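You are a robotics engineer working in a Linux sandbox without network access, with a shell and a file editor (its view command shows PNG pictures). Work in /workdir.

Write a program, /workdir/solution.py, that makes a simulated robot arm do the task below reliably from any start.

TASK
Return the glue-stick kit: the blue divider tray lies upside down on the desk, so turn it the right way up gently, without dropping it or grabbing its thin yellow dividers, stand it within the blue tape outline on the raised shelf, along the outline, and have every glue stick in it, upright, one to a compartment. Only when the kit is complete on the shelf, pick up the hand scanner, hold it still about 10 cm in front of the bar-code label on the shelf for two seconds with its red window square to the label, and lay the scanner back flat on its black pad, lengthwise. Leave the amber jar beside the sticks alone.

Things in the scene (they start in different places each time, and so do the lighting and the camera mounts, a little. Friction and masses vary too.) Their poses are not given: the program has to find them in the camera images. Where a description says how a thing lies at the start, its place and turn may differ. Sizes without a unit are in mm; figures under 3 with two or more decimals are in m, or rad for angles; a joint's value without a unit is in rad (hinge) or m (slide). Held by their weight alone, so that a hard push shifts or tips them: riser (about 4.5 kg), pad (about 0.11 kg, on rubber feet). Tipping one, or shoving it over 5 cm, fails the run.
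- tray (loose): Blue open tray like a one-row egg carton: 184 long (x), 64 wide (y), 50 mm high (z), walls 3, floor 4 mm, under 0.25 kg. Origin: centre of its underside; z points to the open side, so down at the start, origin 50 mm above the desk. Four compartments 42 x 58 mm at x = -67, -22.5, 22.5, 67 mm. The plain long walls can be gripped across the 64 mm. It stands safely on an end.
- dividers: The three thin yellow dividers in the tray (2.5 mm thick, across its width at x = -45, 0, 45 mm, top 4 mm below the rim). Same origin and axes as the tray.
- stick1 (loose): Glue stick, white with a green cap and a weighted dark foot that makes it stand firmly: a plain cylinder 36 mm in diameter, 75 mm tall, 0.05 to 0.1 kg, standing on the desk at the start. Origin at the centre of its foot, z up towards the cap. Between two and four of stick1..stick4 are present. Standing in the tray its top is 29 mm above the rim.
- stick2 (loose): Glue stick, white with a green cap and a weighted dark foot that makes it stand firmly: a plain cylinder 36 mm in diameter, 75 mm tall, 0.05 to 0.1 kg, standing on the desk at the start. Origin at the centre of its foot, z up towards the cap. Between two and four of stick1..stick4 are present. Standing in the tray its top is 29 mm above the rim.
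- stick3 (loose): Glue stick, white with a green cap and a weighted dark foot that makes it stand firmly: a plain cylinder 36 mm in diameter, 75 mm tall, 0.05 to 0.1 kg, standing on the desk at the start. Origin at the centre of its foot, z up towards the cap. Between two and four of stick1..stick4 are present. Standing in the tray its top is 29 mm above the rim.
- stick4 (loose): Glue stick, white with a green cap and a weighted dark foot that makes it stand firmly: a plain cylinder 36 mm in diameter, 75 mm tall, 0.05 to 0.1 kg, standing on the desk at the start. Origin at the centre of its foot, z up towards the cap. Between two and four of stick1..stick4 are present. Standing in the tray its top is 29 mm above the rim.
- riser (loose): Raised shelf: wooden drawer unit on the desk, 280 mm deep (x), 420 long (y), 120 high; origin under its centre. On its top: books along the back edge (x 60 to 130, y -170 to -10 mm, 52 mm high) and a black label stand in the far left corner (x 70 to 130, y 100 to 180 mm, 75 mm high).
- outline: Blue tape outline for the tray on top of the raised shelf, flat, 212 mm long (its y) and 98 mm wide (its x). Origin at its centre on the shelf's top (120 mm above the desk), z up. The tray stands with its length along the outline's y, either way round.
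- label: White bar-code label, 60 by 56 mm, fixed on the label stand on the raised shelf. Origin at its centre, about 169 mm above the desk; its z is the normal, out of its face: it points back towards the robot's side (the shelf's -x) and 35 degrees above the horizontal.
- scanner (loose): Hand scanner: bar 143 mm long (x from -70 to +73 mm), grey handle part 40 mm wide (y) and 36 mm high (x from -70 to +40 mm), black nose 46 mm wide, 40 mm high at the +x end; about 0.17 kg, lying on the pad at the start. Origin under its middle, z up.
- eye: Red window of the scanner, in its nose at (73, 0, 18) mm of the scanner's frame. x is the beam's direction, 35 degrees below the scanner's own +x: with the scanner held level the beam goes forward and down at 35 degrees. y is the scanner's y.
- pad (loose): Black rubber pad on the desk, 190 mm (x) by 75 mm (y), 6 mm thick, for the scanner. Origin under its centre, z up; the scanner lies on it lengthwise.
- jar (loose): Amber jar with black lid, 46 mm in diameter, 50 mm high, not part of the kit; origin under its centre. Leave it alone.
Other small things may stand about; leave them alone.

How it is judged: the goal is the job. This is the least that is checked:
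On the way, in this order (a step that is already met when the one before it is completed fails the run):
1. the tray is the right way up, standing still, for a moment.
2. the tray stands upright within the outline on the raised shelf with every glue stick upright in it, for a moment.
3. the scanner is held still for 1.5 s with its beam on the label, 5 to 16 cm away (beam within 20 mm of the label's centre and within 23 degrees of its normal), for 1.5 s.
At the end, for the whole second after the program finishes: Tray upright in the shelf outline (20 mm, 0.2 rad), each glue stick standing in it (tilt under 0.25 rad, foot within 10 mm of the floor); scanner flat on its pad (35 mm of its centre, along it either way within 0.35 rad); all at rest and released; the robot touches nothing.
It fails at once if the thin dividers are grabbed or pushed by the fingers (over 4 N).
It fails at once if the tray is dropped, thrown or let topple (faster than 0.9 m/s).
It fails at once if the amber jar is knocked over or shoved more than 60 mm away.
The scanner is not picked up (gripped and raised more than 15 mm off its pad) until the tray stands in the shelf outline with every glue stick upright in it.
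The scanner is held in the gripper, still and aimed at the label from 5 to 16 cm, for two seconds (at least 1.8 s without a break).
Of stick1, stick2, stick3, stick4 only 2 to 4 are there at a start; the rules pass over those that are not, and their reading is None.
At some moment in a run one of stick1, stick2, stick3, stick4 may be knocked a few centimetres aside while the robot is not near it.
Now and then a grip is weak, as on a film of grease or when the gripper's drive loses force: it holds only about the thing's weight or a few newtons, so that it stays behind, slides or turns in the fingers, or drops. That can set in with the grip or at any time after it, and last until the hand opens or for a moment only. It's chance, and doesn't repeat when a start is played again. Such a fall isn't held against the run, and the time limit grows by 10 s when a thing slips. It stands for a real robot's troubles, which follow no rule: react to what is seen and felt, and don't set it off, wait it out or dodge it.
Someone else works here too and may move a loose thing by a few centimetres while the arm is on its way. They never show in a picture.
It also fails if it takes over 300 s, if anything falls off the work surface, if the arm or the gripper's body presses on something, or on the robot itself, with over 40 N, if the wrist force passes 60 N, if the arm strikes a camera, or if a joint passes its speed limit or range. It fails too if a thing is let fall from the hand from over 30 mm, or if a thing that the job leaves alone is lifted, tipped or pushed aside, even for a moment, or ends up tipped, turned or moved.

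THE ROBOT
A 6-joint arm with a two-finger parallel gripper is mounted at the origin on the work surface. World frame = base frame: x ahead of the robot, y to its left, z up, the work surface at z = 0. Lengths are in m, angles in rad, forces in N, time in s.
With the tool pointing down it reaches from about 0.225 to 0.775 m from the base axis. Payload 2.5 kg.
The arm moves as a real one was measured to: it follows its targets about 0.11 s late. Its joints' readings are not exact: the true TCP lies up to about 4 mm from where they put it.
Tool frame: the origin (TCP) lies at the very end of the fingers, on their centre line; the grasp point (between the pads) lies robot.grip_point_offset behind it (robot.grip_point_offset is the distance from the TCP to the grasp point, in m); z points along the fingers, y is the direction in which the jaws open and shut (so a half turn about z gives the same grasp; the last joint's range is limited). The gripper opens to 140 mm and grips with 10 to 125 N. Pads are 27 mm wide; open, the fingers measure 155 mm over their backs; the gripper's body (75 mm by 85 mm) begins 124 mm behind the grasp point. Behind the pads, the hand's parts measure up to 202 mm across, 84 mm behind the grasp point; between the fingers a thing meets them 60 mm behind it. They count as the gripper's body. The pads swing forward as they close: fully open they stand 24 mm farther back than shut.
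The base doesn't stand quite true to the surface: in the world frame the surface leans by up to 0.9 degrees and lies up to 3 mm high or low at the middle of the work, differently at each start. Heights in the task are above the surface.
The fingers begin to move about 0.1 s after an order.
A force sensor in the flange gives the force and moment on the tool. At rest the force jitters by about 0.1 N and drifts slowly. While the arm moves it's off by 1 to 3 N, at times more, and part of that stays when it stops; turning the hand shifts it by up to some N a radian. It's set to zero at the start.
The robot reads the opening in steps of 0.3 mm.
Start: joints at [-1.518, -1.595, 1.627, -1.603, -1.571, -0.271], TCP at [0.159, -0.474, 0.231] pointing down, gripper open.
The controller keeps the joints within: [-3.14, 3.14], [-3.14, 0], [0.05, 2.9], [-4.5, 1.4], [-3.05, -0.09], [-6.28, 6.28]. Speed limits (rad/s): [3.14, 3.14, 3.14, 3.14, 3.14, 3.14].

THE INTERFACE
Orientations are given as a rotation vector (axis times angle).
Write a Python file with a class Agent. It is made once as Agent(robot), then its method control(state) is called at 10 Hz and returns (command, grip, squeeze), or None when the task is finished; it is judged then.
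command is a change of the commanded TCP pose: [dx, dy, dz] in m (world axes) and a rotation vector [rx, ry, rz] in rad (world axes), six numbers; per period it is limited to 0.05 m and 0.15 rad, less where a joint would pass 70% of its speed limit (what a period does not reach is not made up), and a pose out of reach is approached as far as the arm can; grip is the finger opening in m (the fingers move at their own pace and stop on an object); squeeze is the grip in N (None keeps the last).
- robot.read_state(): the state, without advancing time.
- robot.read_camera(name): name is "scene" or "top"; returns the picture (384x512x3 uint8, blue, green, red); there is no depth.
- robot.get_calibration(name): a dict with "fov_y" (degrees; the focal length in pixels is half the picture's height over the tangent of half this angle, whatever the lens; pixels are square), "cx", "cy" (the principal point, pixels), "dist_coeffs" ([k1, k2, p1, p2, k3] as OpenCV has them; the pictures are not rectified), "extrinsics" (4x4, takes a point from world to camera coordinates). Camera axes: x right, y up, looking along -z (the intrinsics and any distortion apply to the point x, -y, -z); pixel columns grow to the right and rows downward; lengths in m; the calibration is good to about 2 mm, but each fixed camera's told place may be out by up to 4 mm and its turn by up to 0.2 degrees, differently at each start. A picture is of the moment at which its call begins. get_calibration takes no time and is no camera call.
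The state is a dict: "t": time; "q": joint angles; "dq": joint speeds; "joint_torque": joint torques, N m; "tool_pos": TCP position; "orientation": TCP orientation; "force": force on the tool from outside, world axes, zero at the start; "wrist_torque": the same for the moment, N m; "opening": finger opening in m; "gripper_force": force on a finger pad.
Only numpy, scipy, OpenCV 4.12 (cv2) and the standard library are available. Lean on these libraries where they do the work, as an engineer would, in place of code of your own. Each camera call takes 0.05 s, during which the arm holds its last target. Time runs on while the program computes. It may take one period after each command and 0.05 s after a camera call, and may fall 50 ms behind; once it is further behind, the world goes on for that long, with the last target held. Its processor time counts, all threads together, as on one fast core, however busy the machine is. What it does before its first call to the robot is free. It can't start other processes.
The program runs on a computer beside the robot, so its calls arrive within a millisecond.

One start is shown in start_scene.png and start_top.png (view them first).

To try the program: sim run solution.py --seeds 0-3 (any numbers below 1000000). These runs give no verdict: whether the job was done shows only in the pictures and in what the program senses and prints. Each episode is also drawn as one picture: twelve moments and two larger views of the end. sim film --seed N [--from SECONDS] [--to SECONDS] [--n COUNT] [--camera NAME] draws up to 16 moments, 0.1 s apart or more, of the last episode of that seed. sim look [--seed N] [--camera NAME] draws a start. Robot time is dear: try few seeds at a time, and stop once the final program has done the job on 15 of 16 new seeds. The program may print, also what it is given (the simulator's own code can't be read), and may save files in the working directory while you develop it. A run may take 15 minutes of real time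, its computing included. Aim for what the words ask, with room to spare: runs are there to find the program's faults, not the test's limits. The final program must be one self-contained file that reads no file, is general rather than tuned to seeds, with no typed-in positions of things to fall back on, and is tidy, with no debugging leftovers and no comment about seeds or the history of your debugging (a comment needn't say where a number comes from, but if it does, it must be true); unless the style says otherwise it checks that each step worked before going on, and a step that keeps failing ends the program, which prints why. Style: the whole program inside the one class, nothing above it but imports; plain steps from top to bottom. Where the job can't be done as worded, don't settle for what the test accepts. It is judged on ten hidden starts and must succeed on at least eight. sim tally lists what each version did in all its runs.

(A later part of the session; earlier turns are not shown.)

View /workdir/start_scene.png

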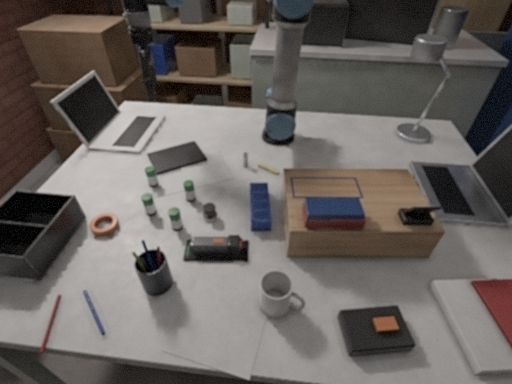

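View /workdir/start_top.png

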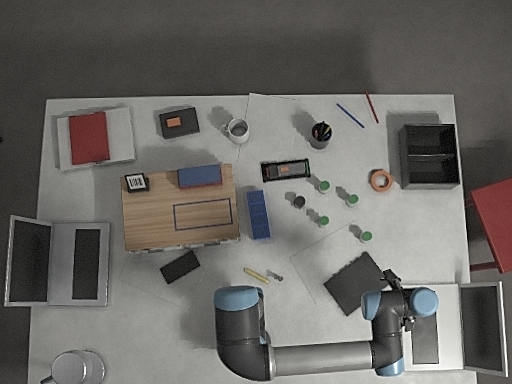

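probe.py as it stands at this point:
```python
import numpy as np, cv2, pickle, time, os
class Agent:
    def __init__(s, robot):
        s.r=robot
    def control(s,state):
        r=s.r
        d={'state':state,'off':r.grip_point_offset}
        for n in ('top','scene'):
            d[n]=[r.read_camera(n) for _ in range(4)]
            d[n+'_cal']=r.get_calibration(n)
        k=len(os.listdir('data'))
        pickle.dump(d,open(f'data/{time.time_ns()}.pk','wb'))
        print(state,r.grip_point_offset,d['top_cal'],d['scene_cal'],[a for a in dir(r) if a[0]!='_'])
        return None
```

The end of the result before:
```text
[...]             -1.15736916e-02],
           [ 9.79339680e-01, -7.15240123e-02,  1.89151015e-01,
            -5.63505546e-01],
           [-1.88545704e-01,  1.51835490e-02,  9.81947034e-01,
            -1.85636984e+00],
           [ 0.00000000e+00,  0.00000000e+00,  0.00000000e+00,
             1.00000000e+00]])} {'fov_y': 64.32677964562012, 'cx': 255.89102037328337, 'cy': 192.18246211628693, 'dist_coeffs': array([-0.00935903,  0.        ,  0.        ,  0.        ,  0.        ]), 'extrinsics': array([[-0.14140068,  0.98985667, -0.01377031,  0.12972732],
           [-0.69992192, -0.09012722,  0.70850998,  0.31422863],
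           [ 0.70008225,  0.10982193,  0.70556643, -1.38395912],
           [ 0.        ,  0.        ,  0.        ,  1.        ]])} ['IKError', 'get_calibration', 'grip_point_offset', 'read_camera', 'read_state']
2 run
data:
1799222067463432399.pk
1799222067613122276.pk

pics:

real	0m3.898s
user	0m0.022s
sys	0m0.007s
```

```bash
cd /workdir; sed -i '/print(state/d' probe.py; sim run probe.py --seeds 2-23 | grep -c ran; cat > sheet.py <<'E'
import pickle,glob,cv2,numpy as np
D=[pickle.load(open(f,'rb')) for f in sorted(glob.glob('data/*.pk'))]
print(len(D))
for k in range(2):
    ims=[cv2.resize(d['top'][0][110:330,90:430],None,fx=1.9,fy=1.9,interpolation=cv2.INTER_CUBIC) for d in D[k*12:k*12+12]]
    cv2.imwrite(f'/tmp/s{k}.png',np.vstack([np.hstack(ims[i:i+3]) for i in range(0,12,3)]))
ims=[d['scene'][0] for d in D[:12]]
cv2.imwrite(f'/tmp/s2.png',np.vstack([np.hstack(ims[i:i+3]) for i in range(0,12,3)]))
for d in D[:5]:
    for n in ('top','scene'): print(n,np.linalg.inv(d[n+'_cal']['extrinsics'])[:3,3])
E
python3 sheet.py; ls run pics
```

View /tmp/s0.png

View /tmp/s1.png

View /tmp/s2.png

```text
22
24
top [ 0.17574324 -0.06139788  1.94436932]
scene [1.2146394  0.02472615 0.76471224]
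top [ 0.20100669 -0.02366061  1.92946052]
scene [1.20716425 0.05189816 0.75562737]
top [ 0.16804521 -0.07296528  1.92237074]
scene [1.18559389 0.04783493 0.76021471]
top [ 0.17317345 -0.06502481  1.94977391]
scene [1.19260649 0.05178285 0.76650274]
top [ 0.18041563 -0.07075783  1.9559273 ]
scene [1.22586723 0.04125014 0.75909387]
pics:
ls: cannot access 'run': No such file or directory
```

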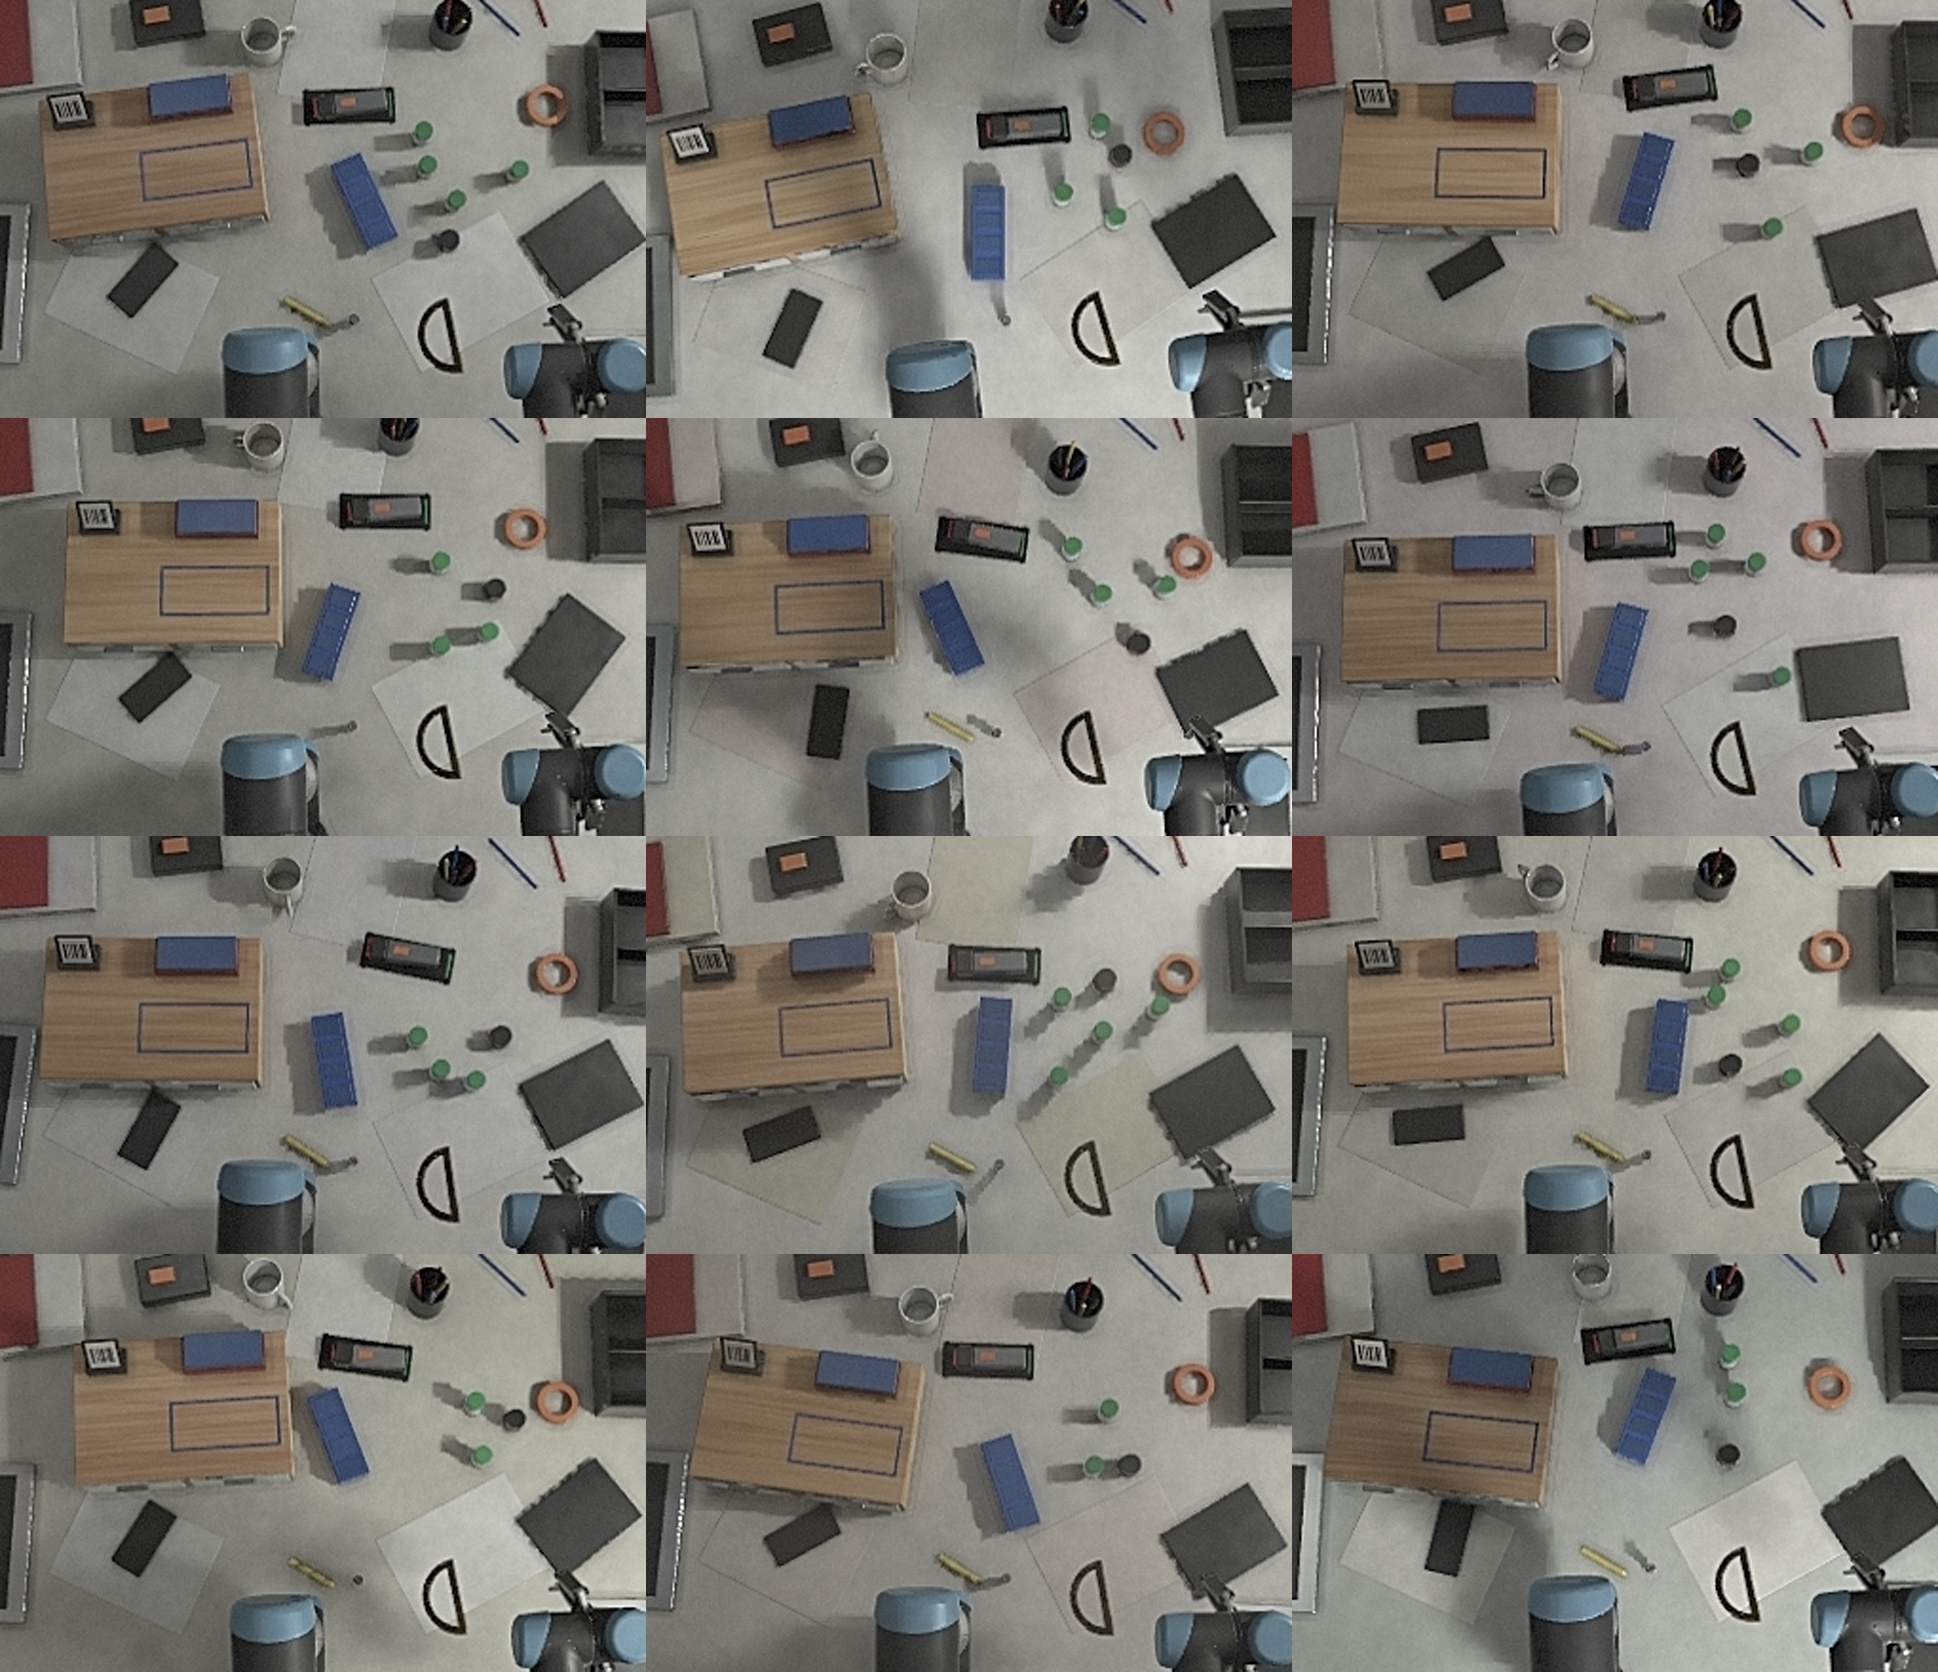

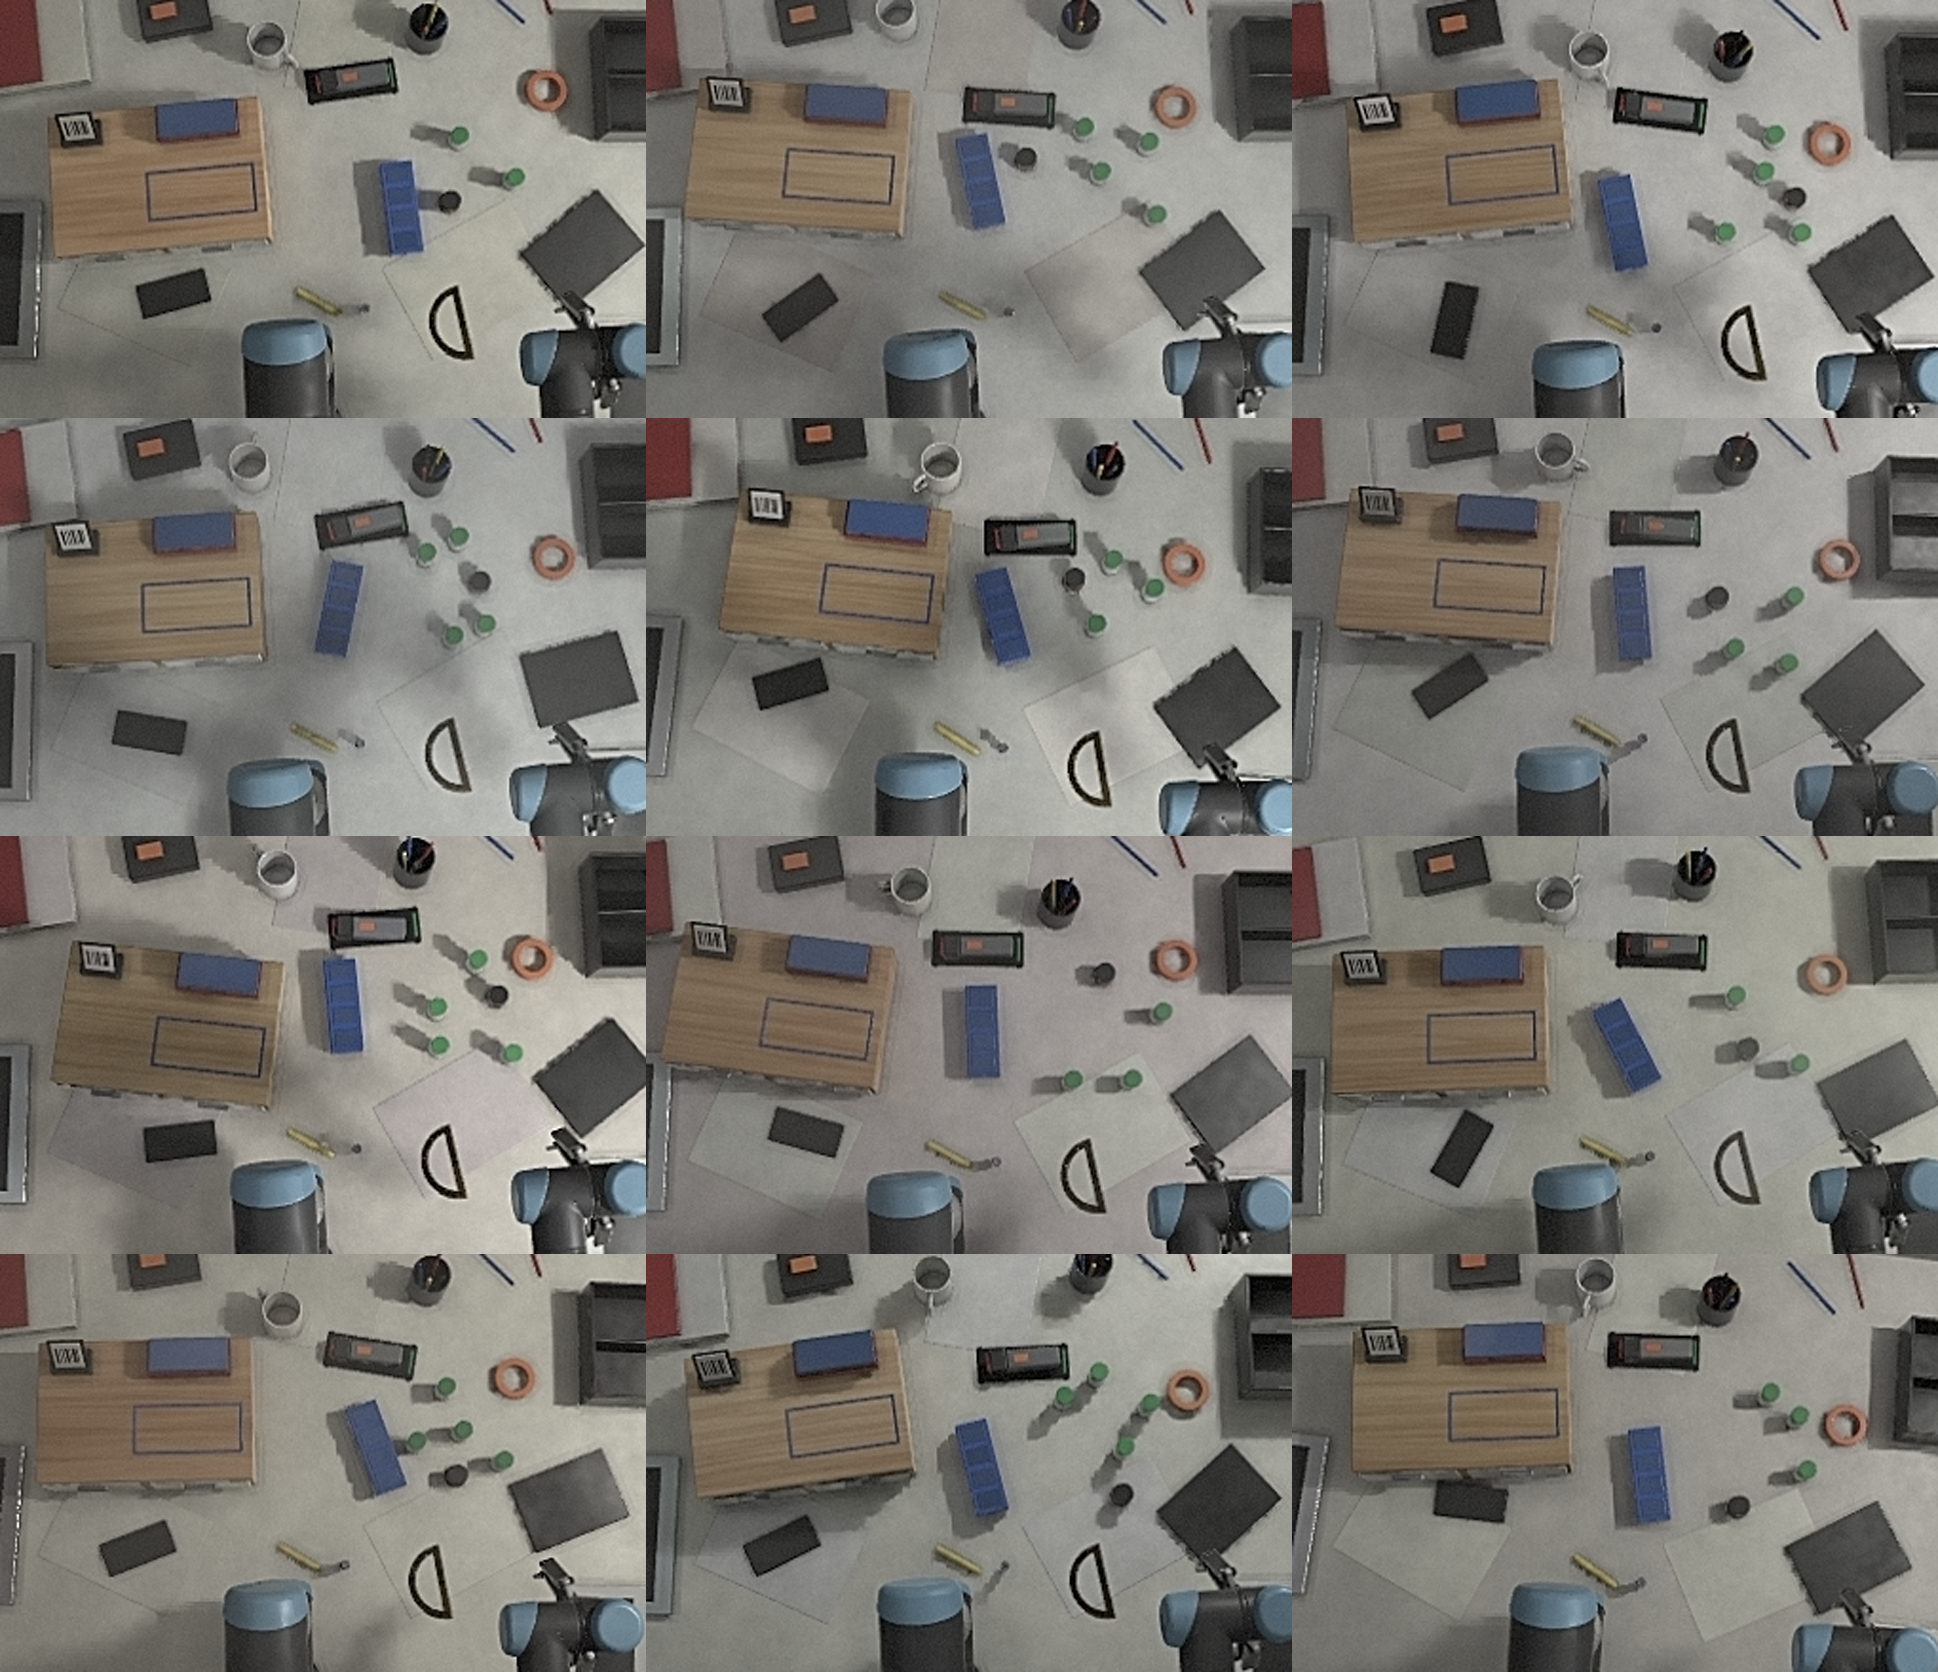

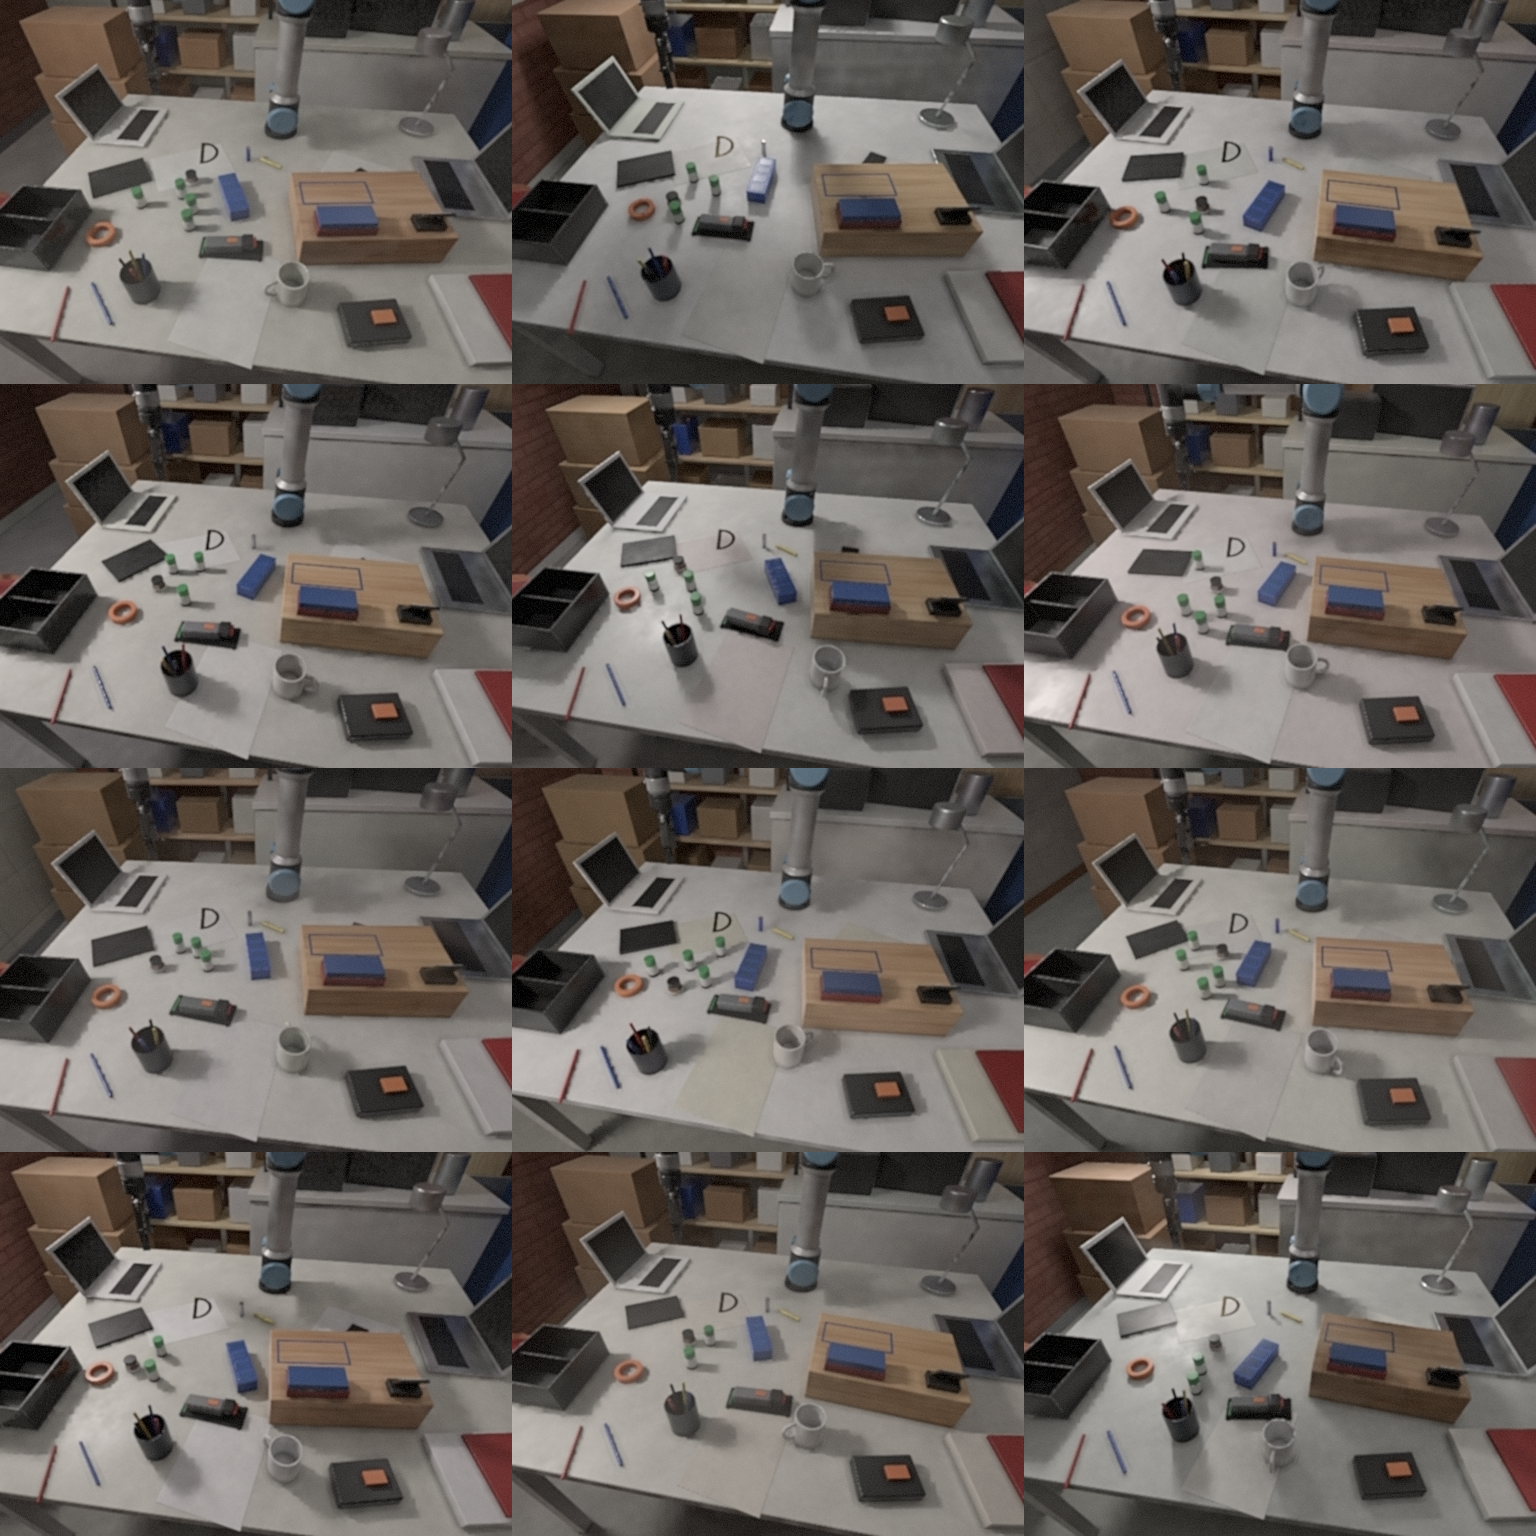

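```bash
cd /workdir; cat > util.py <<'E'
import pickle,glob,cv2,numpy as np
def load(p='data/*.pk'): return [pickle.load(open(f,'rb')) for f in sorted(glob.glob(p))]
def proj(c,P):
    E=np.array(c['extrinsics']);p=P@E[:3,:3].T+E[:3,3]
    x=p[...,0]/-p[...,2];y=p[...,1]/p[...,2];k=1+c['dist_coeffs'][0]*(x*x+y*y);f=192/np.tan(np.radians(c['fov_y'])/2)
    return np.stack([c['cx']+f*k*x,c['cy']+f*k*y],-1)
def rect(im,c,z,x0,x1,y0,y1,s):
    X,Y=np.meshgrid(np.arange(x1,x0,-s),np.arange(y1,y0,-s),indexing='ij')
    uv=proj(c,np.stack([X,Y,X*0+z],-1)).astype('f4')
    return cv2.remap(im,uv,None,cv2.INTER_CUBIC)
E
cat > v.py <<'E'
from util import *
D=load()
o=[]
for i in (0,1,9,21):
    d=D[i];r=[]
    for n in ('top','scene'):
        im=np.mean(d[n],0).astype('u1'); 
        a=rect(im,d[n+'_cal'],0.12 if i<2 else 0.045,0.25,0.8,-0.5,0.55,0.0011)
        r.append(a)
    o.append(np.hstack(r))
print(np.std(np.array(D[0]['top'],float),0,ddof=1).mean(),np.std(np.array(D[0]['scene'],float),0,ddof=1).mean())
cv2.imwrite('/tmp/a.png',np.vstack(o))
o=[]
for i in (0,1,13,17):
    d=D[i];r=[]
    for n in ('top','scene'):
        im=np.mean(d[n],0).astype('u1'); 
        r.append(rect(im,d[n+'_cal'],0.042,0.57,0.76,-0.25,0.12,0.0005))
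    o.append(np.hstack(r))
cv2.imwrite('/tmp/b.png',cv2.convertScaleAbs(np.vstack(o),alpha=1.6))
E
python3 v.py
```

View /tmp/a.png

View /tmp/b.png

```text
2.3101376093520614 1.9600263456606437
```

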